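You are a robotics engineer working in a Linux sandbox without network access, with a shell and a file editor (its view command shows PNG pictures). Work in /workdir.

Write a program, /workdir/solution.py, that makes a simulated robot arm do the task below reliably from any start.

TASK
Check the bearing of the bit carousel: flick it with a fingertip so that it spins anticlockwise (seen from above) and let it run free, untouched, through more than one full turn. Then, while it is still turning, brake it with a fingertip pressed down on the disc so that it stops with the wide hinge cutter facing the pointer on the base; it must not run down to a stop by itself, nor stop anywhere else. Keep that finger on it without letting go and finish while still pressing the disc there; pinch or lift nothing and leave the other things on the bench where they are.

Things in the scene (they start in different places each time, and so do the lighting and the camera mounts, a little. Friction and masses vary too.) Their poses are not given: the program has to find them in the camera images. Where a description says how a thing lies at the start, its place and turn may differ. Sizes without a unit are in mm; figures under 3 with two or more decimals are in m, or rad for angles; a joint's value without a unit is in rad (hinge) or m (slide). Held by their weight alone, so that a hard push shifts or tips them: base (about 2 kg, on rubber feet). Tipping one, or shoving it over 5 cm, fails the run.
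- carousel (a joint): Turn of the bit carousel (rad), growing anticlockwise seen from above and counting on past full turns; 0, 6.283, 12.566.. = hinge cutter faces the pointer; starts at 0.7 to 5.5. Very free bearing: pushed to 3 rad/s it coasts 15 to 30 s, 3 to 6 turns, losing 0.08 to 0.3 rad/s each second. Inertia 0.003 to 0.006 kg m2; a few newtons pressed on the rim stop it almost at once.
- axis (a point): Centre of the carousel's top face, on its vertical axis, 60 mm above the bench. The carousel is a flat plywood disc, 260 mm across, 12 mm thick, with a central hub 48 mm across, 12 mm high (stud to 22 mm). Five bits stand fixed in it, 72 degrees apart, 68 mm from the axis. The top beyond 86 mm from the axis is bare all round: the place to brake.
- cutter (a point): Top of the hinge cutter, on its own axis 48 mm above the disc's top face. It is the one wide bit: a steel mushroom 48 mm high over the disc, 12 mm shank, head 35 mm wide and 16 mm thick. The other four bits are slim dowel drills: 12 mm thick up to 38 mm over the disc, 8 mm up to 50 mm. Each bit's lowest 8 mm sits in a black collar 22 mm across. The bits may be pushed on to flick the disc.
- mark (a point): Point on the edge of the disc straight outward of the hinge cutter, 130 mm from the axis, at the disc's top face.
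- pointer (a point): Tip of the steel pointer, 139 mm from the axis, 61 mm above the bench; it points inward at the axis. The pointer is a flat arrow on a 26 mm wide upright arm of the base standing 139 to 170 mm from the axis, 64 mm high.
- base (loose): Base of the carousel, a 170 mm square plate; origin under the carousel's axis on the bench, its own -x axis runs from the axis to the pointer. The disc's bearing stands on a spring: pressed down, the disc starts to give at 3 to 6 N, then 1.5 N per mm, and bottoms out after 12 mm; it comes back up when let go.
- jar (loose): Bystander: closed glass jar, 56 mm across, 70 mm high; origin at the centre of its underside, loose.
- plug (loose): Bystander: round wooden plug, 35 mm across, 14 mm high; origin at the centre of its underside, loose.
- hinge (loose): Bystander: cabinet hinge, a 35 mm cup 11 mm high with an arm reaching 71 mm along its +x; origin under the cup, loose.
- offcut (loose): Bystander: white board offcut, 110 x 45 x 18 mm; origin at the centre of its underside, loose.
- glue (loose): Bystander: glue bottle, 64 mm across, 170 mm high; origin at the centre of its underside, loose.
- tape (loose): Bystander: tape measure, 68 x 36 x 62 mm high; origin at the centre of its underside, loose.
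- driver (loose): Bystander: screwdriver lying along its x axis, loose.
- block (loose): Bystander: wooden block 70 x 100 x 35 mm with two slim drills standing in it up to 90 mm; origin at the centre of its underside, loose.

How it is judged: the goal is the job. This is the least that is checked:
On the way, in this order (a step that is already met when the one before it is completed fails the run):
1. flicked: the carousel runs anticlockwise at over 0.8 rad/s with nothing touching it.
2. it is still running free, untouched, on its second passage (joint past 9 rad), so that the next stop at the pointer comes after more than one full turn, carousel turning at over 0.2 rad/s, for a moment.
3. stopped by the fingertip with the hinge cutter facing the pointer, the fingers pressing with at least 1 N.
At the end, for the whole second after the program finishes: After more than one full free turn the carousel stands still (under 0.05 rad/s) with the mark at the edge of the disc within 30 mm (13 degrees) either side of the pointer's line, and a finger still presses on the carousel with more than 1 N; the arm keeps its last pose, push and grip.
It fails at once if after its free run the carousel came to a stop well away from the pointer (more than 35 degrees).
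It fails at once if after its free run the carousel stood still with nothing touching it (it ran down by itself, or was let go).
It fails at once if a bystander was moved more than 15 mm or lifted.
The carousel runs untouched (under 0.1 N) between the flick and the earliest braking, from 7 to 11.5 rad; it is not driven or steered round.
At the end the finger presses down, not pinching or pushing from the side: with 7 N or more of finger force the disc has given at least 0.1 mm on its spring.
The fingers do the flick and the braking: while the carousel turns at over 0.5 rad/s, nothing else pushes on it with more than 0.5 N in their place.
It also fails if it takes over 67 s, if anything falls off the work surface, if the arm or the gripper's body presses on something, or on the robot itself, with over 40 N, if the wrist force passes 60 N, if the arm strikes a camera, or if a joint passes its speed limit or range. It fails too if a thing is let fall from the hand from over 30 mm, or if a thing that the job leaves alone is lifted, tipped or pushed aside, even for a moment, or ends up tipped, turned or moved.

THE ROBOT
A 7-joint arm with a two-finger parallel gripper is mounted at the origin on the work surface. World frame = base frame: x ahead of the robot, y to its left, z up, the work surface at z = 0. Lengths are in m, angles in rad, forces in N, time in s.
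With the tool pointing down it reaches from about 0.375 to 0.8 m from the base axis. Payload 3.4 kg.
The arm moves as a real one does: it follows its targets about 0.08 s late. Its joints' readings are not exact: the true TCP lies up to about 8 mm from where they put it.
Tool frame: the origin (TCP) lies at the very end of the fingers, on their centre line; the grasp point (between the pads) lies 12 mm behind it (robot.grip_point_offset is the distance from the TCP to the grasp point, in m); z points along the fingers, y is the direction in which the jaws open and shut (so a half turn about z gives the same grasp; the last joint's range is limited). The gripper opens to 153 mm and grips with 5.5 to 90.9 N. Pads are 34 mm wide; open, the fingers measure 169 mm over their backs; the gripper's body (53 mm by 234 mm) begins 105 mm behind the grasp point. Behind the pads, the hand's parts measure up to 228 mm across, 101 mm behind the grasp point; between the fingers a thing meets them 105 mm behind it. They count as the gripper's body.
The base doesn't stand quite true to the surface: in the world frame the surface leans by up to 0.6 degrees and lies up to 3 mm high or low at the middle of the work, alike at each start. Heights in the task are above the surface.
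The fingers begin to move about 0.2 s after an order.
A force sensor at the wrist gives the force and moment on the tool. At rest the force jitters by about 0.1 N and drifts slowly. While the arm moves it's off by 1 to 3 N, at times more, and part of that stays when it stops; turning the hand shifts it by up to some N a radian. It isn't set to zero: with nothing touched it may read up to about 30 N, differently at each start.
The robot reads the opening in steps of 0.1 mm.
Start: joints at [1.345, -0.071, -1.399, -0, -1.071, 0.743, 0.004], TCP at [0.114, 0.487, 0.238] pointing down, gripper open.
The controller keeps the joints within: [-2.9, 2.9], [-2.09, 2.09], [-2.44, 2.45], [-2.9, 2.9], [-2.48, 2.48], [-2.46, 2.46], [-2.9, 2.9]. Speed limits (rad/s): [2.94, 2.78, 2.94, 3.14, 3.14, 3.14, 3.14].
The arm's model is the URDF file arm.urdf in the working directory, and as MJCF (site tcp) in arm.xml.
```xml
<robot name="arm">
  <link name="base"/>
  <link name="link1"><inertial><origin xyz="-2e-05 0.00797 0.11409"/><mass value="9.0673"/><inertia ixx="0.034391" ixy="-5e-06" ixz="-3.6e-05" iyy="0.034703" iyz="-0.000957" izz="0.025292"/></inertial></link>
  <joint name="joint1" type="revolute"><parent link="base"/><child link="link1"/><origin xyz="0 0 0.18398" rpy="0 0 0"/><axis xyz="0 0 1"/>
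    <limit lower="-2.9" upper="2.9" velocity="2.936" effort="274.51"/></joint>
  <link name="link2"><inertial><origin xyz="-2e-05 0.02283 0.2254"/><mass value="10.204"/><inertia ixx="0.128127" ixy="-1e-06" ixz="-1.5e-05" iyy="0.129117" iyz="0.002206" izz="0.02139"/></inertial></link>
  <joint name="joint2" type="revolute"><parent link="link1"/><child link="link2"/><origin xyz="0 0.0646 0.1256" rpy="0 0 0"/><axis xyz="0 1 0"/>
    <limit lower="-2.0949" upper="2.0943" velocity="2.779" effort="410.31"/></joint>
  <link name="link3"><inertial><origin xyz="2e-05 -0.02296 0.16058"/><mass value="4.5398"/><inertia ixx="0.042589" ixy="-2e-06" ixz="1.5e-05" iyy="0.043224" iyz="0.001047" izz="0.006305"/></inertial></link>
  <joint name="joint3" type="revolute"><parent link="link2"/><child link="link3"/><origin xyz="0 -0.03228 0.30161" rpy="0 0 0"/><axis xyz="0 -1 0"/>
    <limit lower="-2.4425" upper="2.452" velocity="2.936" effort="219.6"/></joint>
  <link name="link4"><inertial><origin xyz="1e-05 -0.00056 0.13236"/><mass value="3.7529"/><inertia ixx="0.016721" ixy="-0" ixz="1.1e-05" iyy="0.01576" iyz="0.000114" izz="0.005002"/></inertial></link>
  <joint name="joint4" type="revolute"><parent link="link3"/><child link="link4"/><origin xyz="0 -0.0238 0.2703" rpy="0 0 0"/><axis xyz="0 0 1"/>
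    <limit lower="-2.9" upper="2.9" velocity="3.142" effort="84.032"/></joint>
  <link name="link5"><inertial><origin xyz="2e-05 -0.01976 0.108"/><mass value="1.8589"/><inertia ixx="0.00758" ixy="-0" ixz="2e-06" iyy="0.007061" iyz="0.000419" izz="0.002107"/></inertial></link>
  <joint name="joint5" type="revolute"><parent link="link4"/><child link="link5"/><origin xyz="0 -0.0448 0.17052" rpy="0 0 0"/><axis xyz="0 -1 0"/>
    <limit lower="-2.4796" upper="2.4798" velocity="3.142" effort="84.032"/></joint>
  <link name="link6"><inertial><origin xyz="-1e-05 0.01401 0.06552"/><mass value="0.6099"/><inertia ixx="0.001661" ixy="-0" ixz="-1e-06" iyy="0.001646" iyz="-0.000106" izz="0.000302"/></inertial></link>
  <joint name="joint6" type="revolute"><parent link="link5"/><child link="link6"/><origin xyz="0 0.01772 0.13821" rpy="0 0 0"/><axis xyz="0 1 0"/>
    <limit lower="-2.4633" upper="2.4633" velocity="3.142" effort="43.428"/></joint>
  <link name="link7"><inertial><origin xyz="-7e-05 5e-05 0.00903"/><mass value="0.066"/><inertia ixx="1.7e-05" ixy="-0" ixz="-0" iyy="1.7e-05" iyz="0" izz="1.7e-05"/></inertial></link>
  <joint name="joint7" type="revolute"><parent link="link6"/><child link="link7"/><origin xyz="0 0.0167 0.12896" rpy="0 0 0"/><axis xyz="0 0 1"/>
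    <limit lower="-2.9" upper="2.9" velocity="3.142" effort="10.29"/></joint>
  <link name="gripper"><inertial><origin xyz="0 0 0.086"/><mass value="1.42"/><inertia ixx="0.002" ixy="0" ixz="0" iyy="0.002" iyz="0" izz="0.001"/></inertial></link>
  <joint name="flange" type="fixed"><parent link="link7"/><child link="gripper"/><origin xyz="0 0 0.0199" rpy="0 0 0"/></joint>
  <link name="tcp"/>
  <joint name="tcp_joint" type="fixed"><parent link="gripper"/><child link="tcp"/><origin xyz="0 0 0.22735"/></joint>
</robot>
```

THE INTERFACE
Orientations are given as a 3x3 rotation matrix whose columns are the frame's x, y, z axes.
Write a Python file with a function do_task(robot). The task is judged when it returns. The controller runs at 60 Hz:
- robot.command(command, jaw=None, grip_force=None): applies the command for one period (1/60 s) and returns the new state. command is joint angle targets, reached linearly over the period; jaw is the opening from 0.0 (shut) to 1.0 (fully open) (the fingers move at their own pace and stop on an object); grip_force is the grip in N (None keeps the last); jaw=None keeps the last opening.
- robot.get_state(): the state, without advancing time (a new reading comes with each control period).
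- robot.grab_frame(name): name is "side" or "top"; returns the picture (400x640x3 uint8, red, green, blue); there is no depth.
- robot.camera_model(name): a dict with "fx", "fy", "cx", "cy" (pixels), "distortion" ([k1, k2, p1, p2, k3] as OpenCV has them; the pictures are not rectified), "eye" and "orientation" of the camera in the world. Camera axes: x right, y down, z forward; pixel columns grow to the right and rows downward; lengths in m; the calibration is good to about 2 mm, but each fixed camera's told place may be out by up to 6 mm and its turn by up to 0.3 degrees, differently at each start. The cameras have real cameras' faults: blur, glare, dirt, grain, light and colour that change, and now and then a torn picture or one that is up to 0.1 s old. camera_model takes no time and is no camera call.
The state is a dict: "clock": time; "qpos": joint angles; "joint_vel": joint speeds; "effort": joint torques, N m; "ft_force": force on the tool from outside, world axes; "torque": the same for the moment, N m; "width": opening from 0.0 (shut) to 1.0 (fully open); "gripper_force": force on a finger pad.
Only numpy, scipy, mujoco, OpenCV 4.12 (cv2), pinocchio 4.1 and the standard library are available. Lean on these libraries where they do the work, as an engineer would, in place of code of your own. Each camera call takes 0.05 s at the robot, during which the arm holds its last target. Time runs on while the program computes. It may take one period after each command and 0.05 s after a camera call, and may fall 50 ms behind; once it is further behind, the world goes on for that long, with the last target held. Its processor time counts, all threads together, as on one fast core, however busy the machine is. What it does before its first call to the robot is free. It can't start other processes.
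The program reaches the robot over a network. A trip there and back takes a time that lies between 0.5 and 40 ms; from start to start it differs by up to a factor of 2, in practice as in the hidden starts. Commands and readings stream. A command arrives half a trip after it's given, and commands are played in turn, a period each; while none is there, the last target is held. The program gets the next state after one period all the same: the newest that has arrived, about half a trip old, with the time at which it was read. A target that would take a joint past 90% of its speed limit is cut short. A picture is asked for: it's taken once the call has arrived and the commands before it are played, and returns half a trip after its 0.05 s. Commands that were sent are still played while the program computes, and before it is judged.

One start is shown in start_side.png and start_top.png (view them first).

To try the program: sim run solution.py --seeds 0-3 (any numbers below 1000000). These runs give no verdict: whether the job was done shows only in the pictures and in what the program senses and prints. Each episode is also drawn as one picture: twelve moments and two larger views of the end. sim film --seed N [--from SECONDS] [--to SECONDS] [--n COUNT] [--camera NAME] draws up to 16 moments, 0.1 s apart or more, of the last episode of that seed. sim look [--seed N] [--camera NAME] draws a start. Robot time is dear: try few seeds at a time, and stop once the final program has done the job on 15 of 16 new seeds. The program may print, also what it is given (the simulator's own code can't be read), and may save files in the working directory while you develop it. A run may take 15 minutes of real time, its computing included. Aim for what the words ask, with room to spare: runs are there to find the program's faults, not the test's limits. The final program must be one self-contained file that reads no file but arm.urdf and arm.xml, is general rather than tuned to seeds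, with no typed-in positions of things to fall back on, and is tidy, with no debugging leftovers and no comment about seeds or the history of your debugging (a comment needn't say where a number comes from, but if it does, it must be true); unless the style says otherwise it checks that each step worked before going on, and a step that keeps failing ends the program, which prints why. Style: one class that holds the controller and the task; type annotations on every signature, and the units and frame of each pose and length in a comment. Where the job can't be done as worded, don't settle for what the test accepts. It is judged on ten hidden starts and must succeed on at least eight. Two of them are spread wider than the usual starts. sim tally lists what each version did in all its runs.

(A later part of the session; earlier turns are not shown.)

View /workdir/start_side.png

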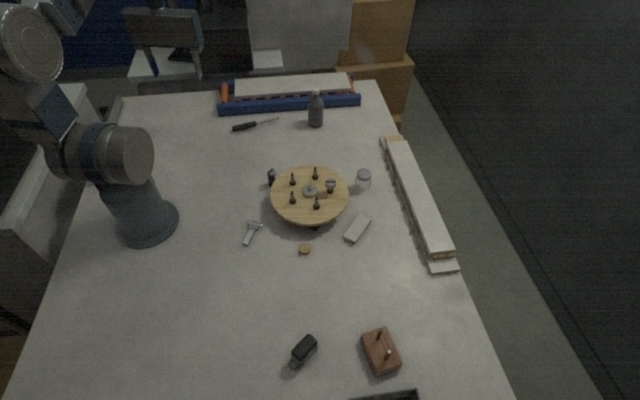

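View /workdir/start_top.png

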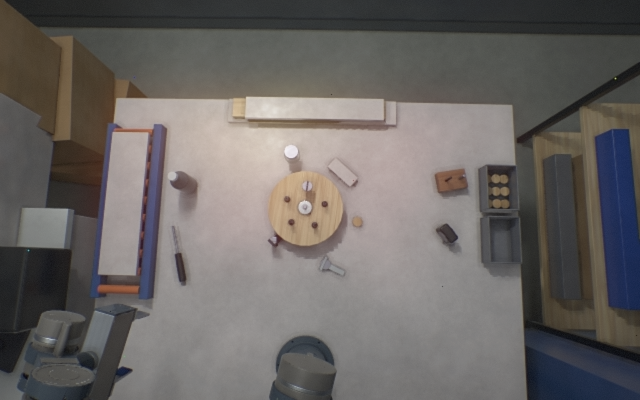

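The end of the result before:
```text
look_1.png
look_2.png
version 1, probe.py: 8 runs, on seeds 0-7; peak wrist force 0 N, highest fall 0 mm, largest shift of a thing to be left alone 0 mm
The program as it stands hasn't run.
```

```bash
cd /workdir; cat > solution.py <<'E'
"""Flick the bit carousel, let it coast, and brake it with the cutter at the pointer.

The shut fingertips press on the bare rim of the disc, sweep a short arc and lift off.
The cameras then follow the bits, a coasting law is fitted to their bearings, and the
press is repeated so that it lands as the hinge cutter comes round to the pointer.

Units are m, rad, s and N. Points are in the world frame (the robot's base frame, z up)
unless noted. A bearing is an angle about the carousel's axis, anticlockwise from world +x.
The turn is the cutter's bearing less the pointer's, counted on past full turns.
"""
from __future__ import annotations

from typing import Any, Callable

import cv2
import mujoco
import numpy as np
from scipy.optimize import least_squares
from scipy.spatial.transform import Rotation

TAU = 2 * np.pi


class CarouselCheck:
    """Perception, arm control and the task."""

    PERIOD = 1 / 60  # s, one control period
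    CAMERAS = ("top", "side")
    PICTURE_AGE = 0.05  # s, from taking a picture to the state read just after the call

    # Carousel, m: radii from its axis, heights above the bench.
    DISC_RADIUS = 0.130
    DISC_TOP = 0.060
    DISC_BOTTOM = 0.048
    BIT_CIRCLE = 0.068
    # Stacked cylinders, m: (radius, bottom, top), heights above the disc's top face.
    HUB = ((0.024, 0.0, 0.012),)
    DRILL = ((0.011, 0.0, 0.008), (0.006, 0.008, 0.038), (0.004, 0.038, 0.050))
    CUTTER = ((0.011, 0.0, 0.008), (0.006, 0.008, 0.032), (0.0175, 0.032, 0.048))
    # Boxes of the pointer, m: (inner radius, outer radius, half width, bottom, top).
    POINTER_FOOT = (0.085, 0.170, 0.013, 0.003, 0.014)
    POINTER_POST = (0.158, 0.170, 0.013, 0.003, 0.060)
    POINTER_ARROW = (0.143, 0.168, 0.013, 0.058, 0.064)

    WINDOW = 150  # px, side of the square cut from a picture around the carousel
    BEARINGS = np.arange(180) * TAU / 180  # rad, the bearings tried in a match
    MIN_MATCH = 0.5  # least correlation at which a match is believed

    FINGER_RADIUS = 0.114  # m from the axis, on the bare rim
    TRAVEL_HEIGHT = 0.20  # m, world z of the TCP, above the bits and the bystanders
    CLEARANCE = 0.025  # m above the disc's top face, for moves along the rim
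    HOVER = 0.006  # m above the disc's top face, where a press starts
    PRESS_DEPTH = 0.003  # m that a press sinks the TCP below first contact
    PRESS_TIME = 0.16  # s, duration of a press
    TOUCH_FORCE = 1.5  # N, the force that counts as contact
    BRAKE_FORCE = 3.0  # N, the force at which the brake counts as biting
    MAX_FORCE = 25.0  # N, more than any press here should need

    MAX_DRAG = 0.3  # rad/s^2, the most that the bearing slows the disc
    ARRIVAL_SPEED = 0.8  # rad/s left at the pointer even with that drag
    FLICK_ARC = 0.45  # rad, about how far the finger turns the disc
    TOLERANCE = np.radians(13)  # rad, allowed either side of the pointer

    def __init__(self, robot: Any) -> None:
        cv2.setNumThreads(0)
        self.model = mujoco.MjModel.from_xml_path("arm.xml")
        self.data = mujoco.MjData(self.model)
        self.robot = robot
        self.cameras = {name: robot.camera_model(name) for name in self.CAMERAS}
        self.state = robot.get_state()
        self.target = np.array(self.state["qpos"])  # rad, last joint targets
        self.posture = self.target.copy()  # rad, posture that the redundancy keeps to
        self.corner: dict[str, np.ndarray] = {}  # px, top left of each camera's window
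        self.seen_axis: dict[str, np.ndarray] = {}  # m, world xy of the axis in each camera
        self.face: dict[str, np.ndarray] = {}  # window masks of the disc's top face
        self.templates: dict[str, np.ndarray] = {}  # look of the bits, a row per bearing
        self.axis = np.zeros(2)  # m, world xy of the carousel's axis
        self.pointer = 0.0  # rad, bearing of the pointer
        self.spot = 0.0  # rad, bearing at which the finger presses
        self.yaw = 0.0  # rad, world heading of the tool's y axis
        self.surface = self.DISC_TOP  # m, world z of the TCP target at first contact
        self.free_force = 0.0  # N, world z reading of the wrist with nothing touched

    # ------------------------------------------------------------------ camera geometry

    def project(self, name: str, points: np.ndarray) -> np.ndarray:
        """Pixels (column, row) of world points (m, N x 3)."""
        cam = self.cameras[name]
        local = (np.asarray(points, float) - cam["eye"]) @ np.asarray(cam["orientation"])
        matrix = np.array([[cam["fx"], 0, cam["cx"]], [0, cam["fy"], cam["cy"]], [0, 0, 1]])
        zero = np.zeros(3)
        return cv2.projectPoints(local, zero, zero, matrix, np.asarray(cam["distortion"]))[0][:, 0]

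    @staticmethod
    def heading(angle: float) -> np.ndarray:
        """World xy unit vector at an angle (rad) from +x."""
        return np.array([np.cos(angle), np.sin(angle)])

    @staticmethod
    def wrap(angle: Any) -> Any:
        """Angles (rad) brought into -pi..pi."""
        return (angle + np.pi) % TAU - np.pi

    @staticmethod
    def cylinder(centre: np.ndarray, radius: float, low: float, high: float, count: int = 12) -> np.ndarray:
        """World points (m) on the rims of an upright cylinder at world xy `centre`."""
        angles = np.arange(count) * TAU / count
        rim = centre + radius * np.c_[np.cos(angles), np.sin(angles)]
        return np.vstack([np.c_[rim, np.full(count, z)] for z in (low, high)])

    def box(self, axis: np.ndarray, bearing: float, size: tuple[float, ...]) -> np.ndarray:
        """World corners (m) of one of the pointer's boxes, for an axis at world xy `axis`."""
        inner, outer, half, low, high = size
        out, across = self.heading(bearing), self.heading(bearing + np.pi / 2)
        return np.array([[*(axis + r * out + w * across), z]
                         for r in (inner, outer) for w in (-half, half) for z in (low, high)])

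    def bits(self, axis: np.ndarray, bearing: float) -> list[np.ndarray]:
        """The hub and the bits as convex solids (m, world), the cutter at `bearing`."""
        parts = [(axis, self.HUB)]
        parts += [(axis + self.BIT_CIRCLE * self.heading(bearing + k * TAU / 5), self.DRILL if k else self.CUTTER)
                  for k in range(5)]
        return [self.cylinder(centre, radius, self.DISC_TOP + low, self.DISC_TOP + high)
                for centre, stack in parts for radius, low, high in stack]

    def silhouette(self, name: str, solids: list[np.ndarray]) -> np.ndarray:
        """Share (0..1) of each pixel of a camera's window that convex solids (m, world) cover."""
        scale, shift = 4, 4
        canvas = np.zeros((self.WINDOW * scale,) * 2, np.uint8)
        pixels = (self.project(name, np.vstack(solids)) - self.corner[name] + 0.5) * scale - 0.5
        pixels = np.round(pixels * 2 ** shift).astype(np.int32)
        for outline in np.split(pixels, np.cumsum([len(solid) for solid in solids])[:-1]):
            cv2.fillConvexPoly(canvas, cv2.convexHull(outline), 255, cv2.LINE_8, shift)
        return cv2.resize(canvas, (self.WINDOW,) * 2, interpolation=cv2.INTER_AREA).astype(np.float32) / 255

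    def window(self, name: str, picture: np.ndarray) -> np.ndarray:
        """The part of a picture around the carousel."""
        centre = self.corner[name] + (self.WINDOW - 1) / 2
        return cv2.getRectSubPix(picture, (self.WINDOW,) * 2, tuple(map(float, centre))).astype(np.float32)

    # ------------------------------------------------------------------ perception

    @staticmethod
    def woodness(picture: np.ndarray) -> np.ndarray:
        """How much yellower each pixel is than the bench, which fills most of the picture."""
        bench = np.median(picture[::3, ::3].reshape(-1, 3), axis=0)
        return ((picture / np.maximum(bench, 1)) @ np.array([0.7, 0.3, -1.0])).astype(np.float32)

    @staticmethod
    def peak_offset(before: float, peak: float, after: float) -> float:
        """Where the parabola through three scores peaks, in steps from the middle one."""
        return 0.5 * (after - before) / max(2 * peak - before - after, 1e-9)

    def search_disc(self, picture: np.ndarray) -> np.ndarray:
        """Rough world xy (m) of the axis, from a top picture laid flat over the arm's reach."""
        step = 0.005  # m per cell
        xs, ys = np.arange(0.15, 1.0, step), np.arange(-0.6, 0.6, step)  # m, world
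        grid = np.stack(np.meshgrid(xs, ys, [self.DISC_TOP], indexing="ij"), -1).reshape(-1, 3)
        pixels = self.project("top", grid).reshape(len(xs), len(ys), 2).astype(np.float32)
        flat = cv2.remap(picture, pixels, None, cv2.INTER_LINEAR, borderMode=cv2.BORDER_REPLICATE)
        half = int(1.25 * self.DISC_RADIUS / step)
        disc = np.hypot(*np.mgrid[-half:half + 1, -half:half + 1]) * step < self.DISC_RADIUS
        scores = cv2.matchTemplate(self.woodness(flat), disc.astype(np.float32), cv2.TM_CCOEFF_NORMED)
        _, best, _, (column, row) = cv2.minMaxLoc(scores)
        if best < self.MIN_MATCH:
            raise RuntimeError("no disc in the top picture")
        return np.array([xs[row + half], ys[column + half]])

    def fit_axis(self, name: str, picture: np.ndarray, axis: np.ndarray, bearing: float | None) -> np.ndarray:
        """World xy (m) of the axis in one camera, from a guess; the bits help if `bearing` is known."""
        margin = 20  # px searched either way
        look = self.silhouette(name, [self.cylinder(axis, self.DISC_RADIUS, self.DISC_BOTTOM, self.DISC_TOP, 60)])
        if bearing is not None:
            look *= 1 - self.silhouette(name, self.bits(axis, bearing))
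        look = cv2.GaussianBlur(look, (0, 0), 1.0)[margin:-margin, margin:-margin]
        wood = self.woodness(self.window(name, picture))
        wood = np.clip(wood, 0, np.percentile(wood[margin:-margin, margin:-margin][look > 0.9], 30))
        scores = cv2.matchTemplate(wood, look, cv2.TM_CCOEFF_NORMED)
        _, best, _, (u, v) = cv2.minMaxLoc(scores[1:-1, 1:-1])
        if best < self.MIN_MATCH:
            raise RuntimeError(f"the disc doesn't fit the {name} picture")
        shift = np.array([u + self.peak_offset(*scores[v + 1, u:u + 3]),
                          v + self.peak_offset(*scores[v:v + 3, u + 1])]) + 1 - margin
        nudge = 0.01  # m
        pixels = self.project(name, np.r_[axis, self.DISC_TOP] + nudge * np.eye(3, k=-1))
        return axis + nudge * np.linalg.solve((pixels[1:] - pixels[0]).T, shift)

    def draw_templates(self, name: str) -> None:
        """Draw how the bits cover the disc's face in one camera, for every bearing of the cutter."""
        axis = self.seen_axis[name]
        inside = self.cylinder(axis, 0.93 * self.DISC_RADIUS, self.DISC_TOP, self.DISC_TOP, 60)
        self.face[name] = self.silhouette(name, [inside]) > 0.5
        rows = np.array([cv2.GaussianBlur(self.silhouette(name, self.bits(axis, b)), (0, 0), 1.0)[self.face[name]]
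                         for b in self.BEARINGS])
        rows -= rows.mean(axis=1, keepdims=True)
        self.templates[name] = rows / np.linalg.norm(rows, axis=1, keepdims=True)

    def match_bits(self, name: str, picture: np.ndarray) -> np.ndarray:
        """Correlation of a picture with the bits, for every bearing of the cutter."""
        wood = cv2.GaussianBlur(self.woodness(self.window(name, picture)), (0, 0), 0.7)
        bare = cv2.morphologyEx(wood, cv2.MORPH_CLOSE, cv2.getStructuringElement(cv2.MORPH_ELLIPSE, (19, 19)))
        wood, bare = wood[self.face[name]], bare[self.face[name]]
        cover = np.clip((bare - wood) / np.maximum(bare, max(0.6 * np.median(bare), 1e-3)), 0, 1)
        cover -= cover.mean()
        return self.templates[name] @ cover / max(np.linalg.norm(cover), 1e-6)

    def best_bearing(self, scores: np.ndarray) -> tuple[float, float]:
        """The bearing (rad) at which scores peak, and the score there."""
        best = int(np.argmax(scores))
        offset = self.peak_offset(*np.take(scores, [best - 1, best, best + 1], mode="wrap"))
        return float((best + offset) * TAU / len(scores)), float(scores[best])

    def match_pointer(self, name: str, picture: np.ndarray) -> np.ndarray:
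        """For every bearing, how much darker (log ratio) a pointer there is than the bench beside it."""
        axis = self.seen_axis[name]
        light = np.log(self.window(name, picture).mean(axis=2) + 10)
        disc = self.silhouette(name, [self.cylinder(axis, self.DISC_RADIUS + 0.003, self.DISC_BOTTOM, self.DISC_TOP, 60)])
        scores = np.zeros(len(self.BEARINGS))
        for i, bearing in enumerate(self.BEARINGS):
            body = self.silhouette(name, [self.box(axis, bearing, b) for b in (self.POINTER_FOOT, self.POINTER_POST)])
            arrow = self.silhouette(name, [self.box(axis, bearing, self.POINTER_ARROW)])
            dark = body * (1 - arrow) * (1 - disc)
            whole = np.maximum(body, arrow)
            beside = (cv2.dilate(whole, np.ones((7, 7))) - whole) * (1 - disc)
            scores[i] = np.average(light, weights=beside + 1e-9) - np.average(light, weights=dark + 1e-9)
        return scores

    def still_pictures(self) -> dict[str, np.ndarray]:
        """Each camera's median of a few pictures, which drops grain and torn frames."""
        return {name: np.median([self.robot.grab_frame(name) for _ in range(5)], axis=0).astype(np.float32)
                for name in self.CAMERAS}

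    def turn_in(self, pictures: dict[str, np.ndarray]) -> float:
        """The turn (rad, 0..2 pi) that pictures of the standing carousel show."""
        scores = [self.match_bits(name, picture) for name, picture in pictures.items()]
        bearing, score = self.best_bearing(np.average(scores, axis=0, weights=np.max(scores, axis=1) ** 2))
        if score < self.MIN_MATCH:
            raise RuntimeError("the bits can't be made out")
        return (bearing - self.pointer) % TAU

    def survey(self) -> float:
        """Find the axis and the pointer; returns the turn (rad)."""
        pictures = self.still_pictures()
        rough = self.search_disc(pictures["top"])
        for name, picture in pictures.items():
            self.corner[name] = np.round(self.project(name, [[*rough, self.DISC_TOP]])[0]) - self.WINDOW // 2
            self.seen_axis[name] = self.fit_axis(name, picture, rough, None)
            self.draw_templates(name)
            bearing, _ = self.best_bearing(self.match_bits(name, picture))
            self.seen_axis[name] = self.fit_axis(name, picture, self.seen_axis[name], bearing)
            self.draw_templates(name)
        if np.linalg.norm(self.seen_axis["top"] - self.seen_axis["side"]) > 0.03:
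            raise RuntimeError("the cameras disagree on where the disc is")
        self.axis = np.mean(list(self.seen_axis.values()), axis=0)
        darkness = np.mean([self.match_pointer(name, picture) for name, picture in pictures.items()], axis=0)
        self.pointer, contrast = self.best_bearing(darkness)
        if contrast < 0.15:
            raise RuntimeError("no pointer beside the disc")
        return self.turn_in(pictures)

    # ------------------------------------------------------------------ arm control

    def tcp(self, joints: np.ndarray) -> tuple[np.ndarray, np.ndarray]:
        """World position (m) and orientation of the TCP at joint angles (rad)."""
        self.data.qpos[:] = joints
        mujoco.mj_kinematics(self.model, self.data)
        site = self.data.site("tcp")
        return site.xpos.copy(), site.xmat.reshape(3, 3).copy()

    def solve(self, point: np.ndarray, seed: np.ndarray, settle: int = 0) -> np.ndarray:
        """Joint angles (rad) near `seed` that point the tool down at a world point (m).

        The first `settle` iterations also draw the spare freedom toward the start posture.
        """
        across, down = np.r_[self.heading(self.yaw), 0], np.array([0, 0, -1.0])
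        wanted = np.column_stack([np.cross(across, down), across, down])
        joints, jacobian = seed.copy(), np.zeros((6, 7))
        for i in range(settle + 50):
            position, orientation = self.tcp(joints)
            error = np.r_[point - position, Rotation.from_matrix(wanted @ orientation.T).as_rotvec()]
            if i >= settle and np.linalg.norm(error) < 1e-5:
                if np.any(np.abs(joints) > self.model.jnt_range[:, 1] - 0.05):
                    break
                return joints
            mujoco.mj_comPos(self.model, self.data)
            mujoco.mj_jacSite(self.model, self.data, jacobian[:3], jacobian[3:], self.model.site("tcp").id)
            pull = 0.2 * (self.posture - joints) * [0, 1, 1, 1, 1, 1, 0] * (i < settle)
            step = pull + jacobian.T @ np.linalg.solve(jacobian @ jacobian.T + 1e-5 * np.eye(6), error - jacobian @ pull)
            joints += step / max(1.0, np.abs(step).max() / 0.2)
        raise RuntimeError(f"the arm can't reach {np.round(point, 3)}")

    def rim_point(self, bearing: float, height: float) -> np.ndarray:
        """World point (m) over the rim at a bearing, `height` (m) above the disc's top face."""
        return np.r_[self.axis + self.FINGER_RADIUS * self.heading(bearing), self.surface + height]

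    @staticmethod
    def ease(share: float) -> float:
        """A smooth step from 0 to 1 as `share` goes from 0 to 1."""
        return 0.5 - 0.5 * np.cos(np.pi * np.clip(share, 0, 1))

    def send(self, joints: np.ndarray) -> None:
        """Command joint angles (rad) for one period, with the fingers shut."""
        self.target = joints
        self.state = self.robot.command(joints, jaw=0.0)

    def force(self) -> float:
        """Upward force (N) on the fingers."""
        return float(self.state["ft_force"][2]) - self.free_force

    def hold(self, duration: float) -> float:
        """Stand still for `duration` (s); returns the mean upward force (N) of its second half."""
        forces = []
        for _ in range(round(duration / self.PERIOD)):
            self.send(self.target)
            forces.append(self.force())
        return float(np.mean(forces[len(forces) // 2:]))

    def tare(self) -> None:
        """Let the arm settle and take the wrist's reading as zero."""
        self.free_force += self.hold(0.4)

    def follow(self, path: Callable[[float], np.ndarray], duration: float) -> np.ndarray:
        """Lead the TCP along path(s) -> world point (m); returns rows of clock (s) and force (N)."""
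        record = []
        for tick in range(1, int(np.ceil(duration / self.PERIOD)) + 1):
            self.send(self.solve(path(tick * self.PERIOD), self.target))
            record.append((self.state["clock"], self.force()))
            if self.force() > self.MAX_FORCE:
                raise RuntimeError(f"the fingers met {self.force():.0f} N")
        return np.array(record)

    def move(self, point: np.ndarray, duration: float) -> None:
        """Move the TCP straight to a world point (m) in `duration` (s)."""
        start = self.tcp(self.target)[0]
        self.follow(lambda t: start + (point - start) * self.ease(t / duration), duration)

    # ------------------------------------------------------------------ the task

    def choose_spot(self) -> float:
        """A bearing (rad) to press at: in easy reach, off the pointer, not hiding the bits.

        The wide hand lies along the radius there, so bearings along world x also keep it
        from sticking out toward the tall things at the ends of the bench.
        """
        toward_camera = np.asarray(self.cameras["side"]["eye"])[:2] - self.axis
        toward_camera /= np.linalg.norm(toward_camera)

        def cost(spot: float) -> float:
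            arc = spot + np.linspace(0, 2 * self.FLICK_ARC, 5)
            reach = np.array([np.linalg.norm(self.rim_point(b, 0)[:2]) for b in arc])
            off_pointer = np.abs(self.wrap(arc - self.pointer)).min()
            return (40 * max(0, reach.max() - 0.74, 0.43 - reach.min())
                    + 10 * max(0, 0.6 - off_pointer)
                    + 4 * max(0, self.heading(spot) @ toward_camera)
                    + np.sin(spot + self.FLICK_ARC / 2) ** 2)

        return float(min(self.BEARINGS, key=cost))

    def approach(self) -> None:
        """Shut the fingers and bring them over the rim, their thin way along the radius."""
        self.spot = self.choose_spot()
        above = np.r_[self.rim_point(self.spot, 0)[:2], self.TRAVEL_HEIGHT]
        start, seed = self.target.copy(), self.target.copy()
        swing = np.arctan2(above[1], above[0]) - start[0]
        seed[0] += swing
        across = self.tcp(seed)[1][:, 1]
        natural = np.arctan2(across[1], across[0])
        self.yaw = natural + self.wrap(2 * (self.spot + self.FLICK_ARC / 3 - natural)) / 2
        goal = self.solve(above, seed, settle=30)
        ticks = round((1.0 + np.abs(goal - start).max()) / self.PERIOD)
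        for tick in range(1, ticks + 1):
            self.send(start + (goal - start) * self.ease(tick / ticks))
        self.tare()
        self.move(self.rim_point(self.spot, self.CLEARANCE), 1.2)
        if self.state["width"] > 0.03:
            raise RuntimeError("the fingers didn't shut")

    def feel_surface(self) -> None:
        """Sink onto the rim until it is felt, then find the height at which it is just let go."""
        self.tare()
        speed = 0.012  # m/s
        height = self.CLEARANCE
        while self.force() < self.TOUCH_FORCE + 1:
            height -= speed * self.PERIOD
            if height < -self.CLEARANCE:
                raise RuntimeError("the finger didn't find the disc")
            self.send(self.solve(self.rim_point(self.spot, height), self.target))
        if height > 0.017:
            raise RuntimeError("the finger met something above the disc")
        pressed = self.hold(0.3)
        lift = 0.0
        while self.hold(0.2) > min(self.TOUCH_FORCE, pressed / 2):
            lift += 0.0003
            if lift > 0.006:
                raise RuntimeError("the force didn't drop as the finger rose")
            self.send(self.solve(self.rim_point(self.spot, height + lift), self.target))
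        self.surface += height + lift
        self.move(self.rim_point(self.spot, self.HOVER), 0.3)

    def press(self, delay: float) -> float:
        """Press from the hover after `delay` (s); returns the clock (s) at which the brake bit."""
        stroke = self.HOVER + self.PRESS_DEPTH
        record = self.follow(
            lambda t: self.rim_point(self.spot, self.HOVER - stroke * self.ease((t - delay) / self.PRESS_TIME)),
            delay + self.PRESS_TIME + 0.4)
        if record[-6:, 1].mean() < self.BRAKE_FORCE:
            raise RuntimeError("the press didn't bear on the disc")
        slack = np.flatnonzero(record[:, 1] < self.BRAKE_FORCE)[-1]
        clocks, forces = record[slack:slack + 2].T
        return float(np.interp(self.BRAKE_FORCE, forces, clocks))

    def rehearse(self) -> float:
        """Press the standing disc and stay there; returns the time (s) that the brake takes to bite."""
        self.tare()
        self.robot.grab_frame("side")  # as before the real stop, no commands are left waiting
        start, delay = self.robot.get_state()["clock"], 0.2
        return self.press(delay) - start - delay

    def flick(self, speed: float) -> None:
        """Sweep the pressed finger along the rim up to `speed` (rad/s), lift off, and return to hover."""
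        run_up, lift_time, run_out = 0.22, 0.22, 0.25  # s
        times = np.linspace(0, run_up + lift_time + run_out, 400)
        rate = speed * (self.ease(times / run_up) - self.ease((times - run_up - 0.7 * lift_time) / run_out))
        bearings = self.spot + np.cumsum(rate) * times[1]
        rise = self.PRESS_DEPTH + self.CLEARANCE
        self.follow(lambda t: self.rim_point(np.interp(t, times, bearings),
                                             rise * self.ease((t - run_up) / lift_time) - self.PRESS_DEPTH), times[-1])
        self.follow(lambda t: self.rim_point(bearings[-1] + (self.spot - bearings[-1]) * self.ease(t / 0.6),
                                             self.CLEARANCE), 0.6)
        self.move(self.rim_point(self.spot, self.HOVER), 0.3)

    def sight(self, name: str) -> tuple[float, float, float]:
        """Take a picture; returns its time (s), the turn (rad, up to whole turns) and the match."""
        picture = self.robot.grab_frame(name)
        self.state = self.robot.get_state()
        bearing, score = self.best_bearing(self.match_bits(name, picture))
        return self.state["clock"] - self.PICTURE_AGE, bearing - self.pointer, score

    def fit_coasting(self, sightings: list[tuple[float, float, float]], released: tuple[float, float]) -> np.poly1d:
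        """The turn (rad) as a parabola in the clock (s), fitted to the latest sightings.

        `released` is the rough clock (s) and turn (rad) of the flick, which settles the whole turns.
        """
        raise NotImplementedError


def do_task(robot: Any) -> None:
    try:
        CarouselCheck(robot).run()
    except RuntimeError as failure:
        print(f"Stopped: {failure}")
E
cat > off.py <<'E'
import pickle,glob,numpy as np,cv2,time,sys
from solution import *
class R:
    def __init__(s,d): s.d=d;s.i=0
    def camera_model(s,n): return s.d['cam'][n]
    def get_state(s): return s.d['s']
    def grab_frame(s,n): s.i+=1; return s.d[n][s.i%len(s.d[n])]
tiles=[]
for f in sorted(glob.glob('data/p*.pkl')):
    d=pickle.load(open(f,'rb'));c=CarouselCheck(R(d));t=time.process_time();turn=c.survey();t=time.process_time()-t
    P=c.still_pictures();col=[]
    print(f,'t %.2f'%t,c.axis.round(3),((c.seen_axis['top']-c.seen_axis['side'])*1e3).round(1),'ptr %.1f turn %.2f spot %.0f'%(np.degrees(c.pointer),turn,np.degrees(c.choose_spot())))
    for n in c.CAMERAS:
        s=c.match_pointer(n,P[n]);b,v=c.best_bearing(s);sec=s[np.abs(c.wrap(c.BEARINGS-b))>.4].max()
        o=[]
        for im in d[n]:
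            s=c.match_bits(n,im);bb,vv=c.best_bearing(s);o.append('%.1f(%.2f/%.2f)'%(np.degrees(bb),vv,s[np.abs(c.wrap(c.BEARINGS-bb))>.6].max()))
        print('   ',n,'ptr %.1f %.2f/%.2f'%(np.degrees(b),v,sec),*o)
        w=cv2.resize(c.window(n,P[n]),None,fx=3,fy=3,interpolation=cv2.INTER_CUBIC).clip(0,255).astype('uint8');a=c.seen_axis[n]
        for S in c.bits(a,turn+c.pointer)+[c.cylinder(a,.13,.048,.06,60)]+[c.box(a,c.pointer,b) for b in(c.POINTER_POST,c.POINTER_ARROW)]:
            cv2.polylines(w,[cv2.convexHull((((c.project(n,S)-c.corner[n]+.5)*3-.5)).round().astype('int32'))],True,(255,0,0))
        col.append(w)
    tiles.append(np.vstack(col))
cv2.imwrite('v0.png',np.vstack([np.hstack(tiles[:4]),np.hstack(tiles[4:8])])[...,::-1])
E
python3 off.py
```

View /workdir/v0.png

```text
data/p0_1021.pkl t 2.14 [0.603 0.028] [-4.  -1.7] ptr 104.9 turn 3.59 spot 348
    top ptr 105.6 0.93/0.24 310.5(0.95/0.84) 310.5(0.96/0.84) 310.2(0.96/0.84) 310.5(0.96/0.85)
    side ptr 104.5 0.95/0.19 310.3(0.92/0.81) 310.3(0.92/0.81) 310.3(0.92/0.81) 310.3(0.92/0.81)
data/p1_1023.pkl t 2.32 [0.571 0.063] [-3.1 12.2] ptr 262.0 turn 2.20 spot 168
    top ptr 262.0 0.60/0.18 27.9(0.98/0.85) 27.9(0.98/0.85) 27.9(0.98/0.85) 27.9(0.98/0.85)
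    side ptr 262.1 0.38/0.14 28.0(0.93/0.84) 28.0(0.93/0.84) 28.0(0.93/0.85) 28.0(0.93/0.84)
data/p2_1022.pkl t 2.38 [ 0.602 -0.028] [-2.3 -0.7] ptr 196.2 turn 1.14 spot 348
    top ptr 195.5 0.40/0.24 261.0(0.93/0.80) 261.1(0.93/0.80) 260.9(0.94/0.80) 261.0(0.94/0.80)
    side ptr 196.8 0.84/0.24 261.7(0.86/0.71) 261.7(0.86/0.71) 261.7(0.86/0.71) 261.7(0.86/0.71)
data/p3_1018.pkl t 2.32 [ 0.541 -0.041] [3.4 3.7] ptr 91.0 turn 4.61 spot 352
    top ptr 91.3 0.29/0.18 355.0(0.93/0.85) 355.0(0.93/0.85) 355.0(0.94/0.85) 355.0(0.94/0.85)
    side ptr 90.9 0.88/0.12 355.8(0.88/0.73) 355.8(0.88/0.73) 355.9(0.88/0.73) 355.8(0.88/0.73)
data/p4_2472.pkl t 2.17 [ 0.561 -0.079] [-0.2  8.7] ptr 102.5 turn 3.64 spot 168
    top ptr 103.4 0.53/0.16 310.2(0.96/0.83) 310.3(0.96/0.83) 310.3(0.96/0.83) 310.2(0.96/0.83)
    side ptr 102.1 0.89/0.17 315.2(0.78/0.62) 314.2(0.79/0.64) 313.5(0.79/0.63) 315.1(0.79/0.64)
data/p5_2589.pkl t 2.20 [0.605 0.017] [ 0.5 -1.6] ptr 141.4 turn 0.94 spot 348
    top ptr 141.6 0.65/0.30 195.8(0.97/0.84) 195.8(0.97/0.84) 195.8(0.97/0.84) 195.8(0.97/0.84)
    side ptr 141.2 0.96/0.13 194.7(0.85/0.69) 194.6(0.85/0.69) 194.6(0.85/0.69) 194.5(0.85/0.69)
data/p6_2657.pkl t 2.29 [ 0.563 -0.029] [-2.  -6.1] ptr 157.7 turn 5.43 spot 350
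    top ptr 157.3 0.70/0.25 108.7(0.98/0.86) 108.7(0.97/0.86) 108.4(0.98/0.87) 108.6(0.98/0.85)
    side ptr 158.1 0.90/0.19 108.5(0.94/0.85) 108.5(0.93/0.85) 108.5(0.93/0.84) 108.5(0.93/0.85)
data/p7_2660.pkl t 1.95 [0.584 0.186] [ 2.5 -2.6] ptr 129.7 turn 2.14 spot 168
    top ptr 130.5 0.76/0.25 252.7(0.94/0.81) 252.7(0.94/0.81) 252.7(0.94/0.81) 252.7(0.94/0.80)
    side ptr 128.7 0.73/0.22 252.1(0.87/0.78) 252.0(0.87/0.78) 252.0(0.87/0.78) 252.0(0.87/0.78)
```

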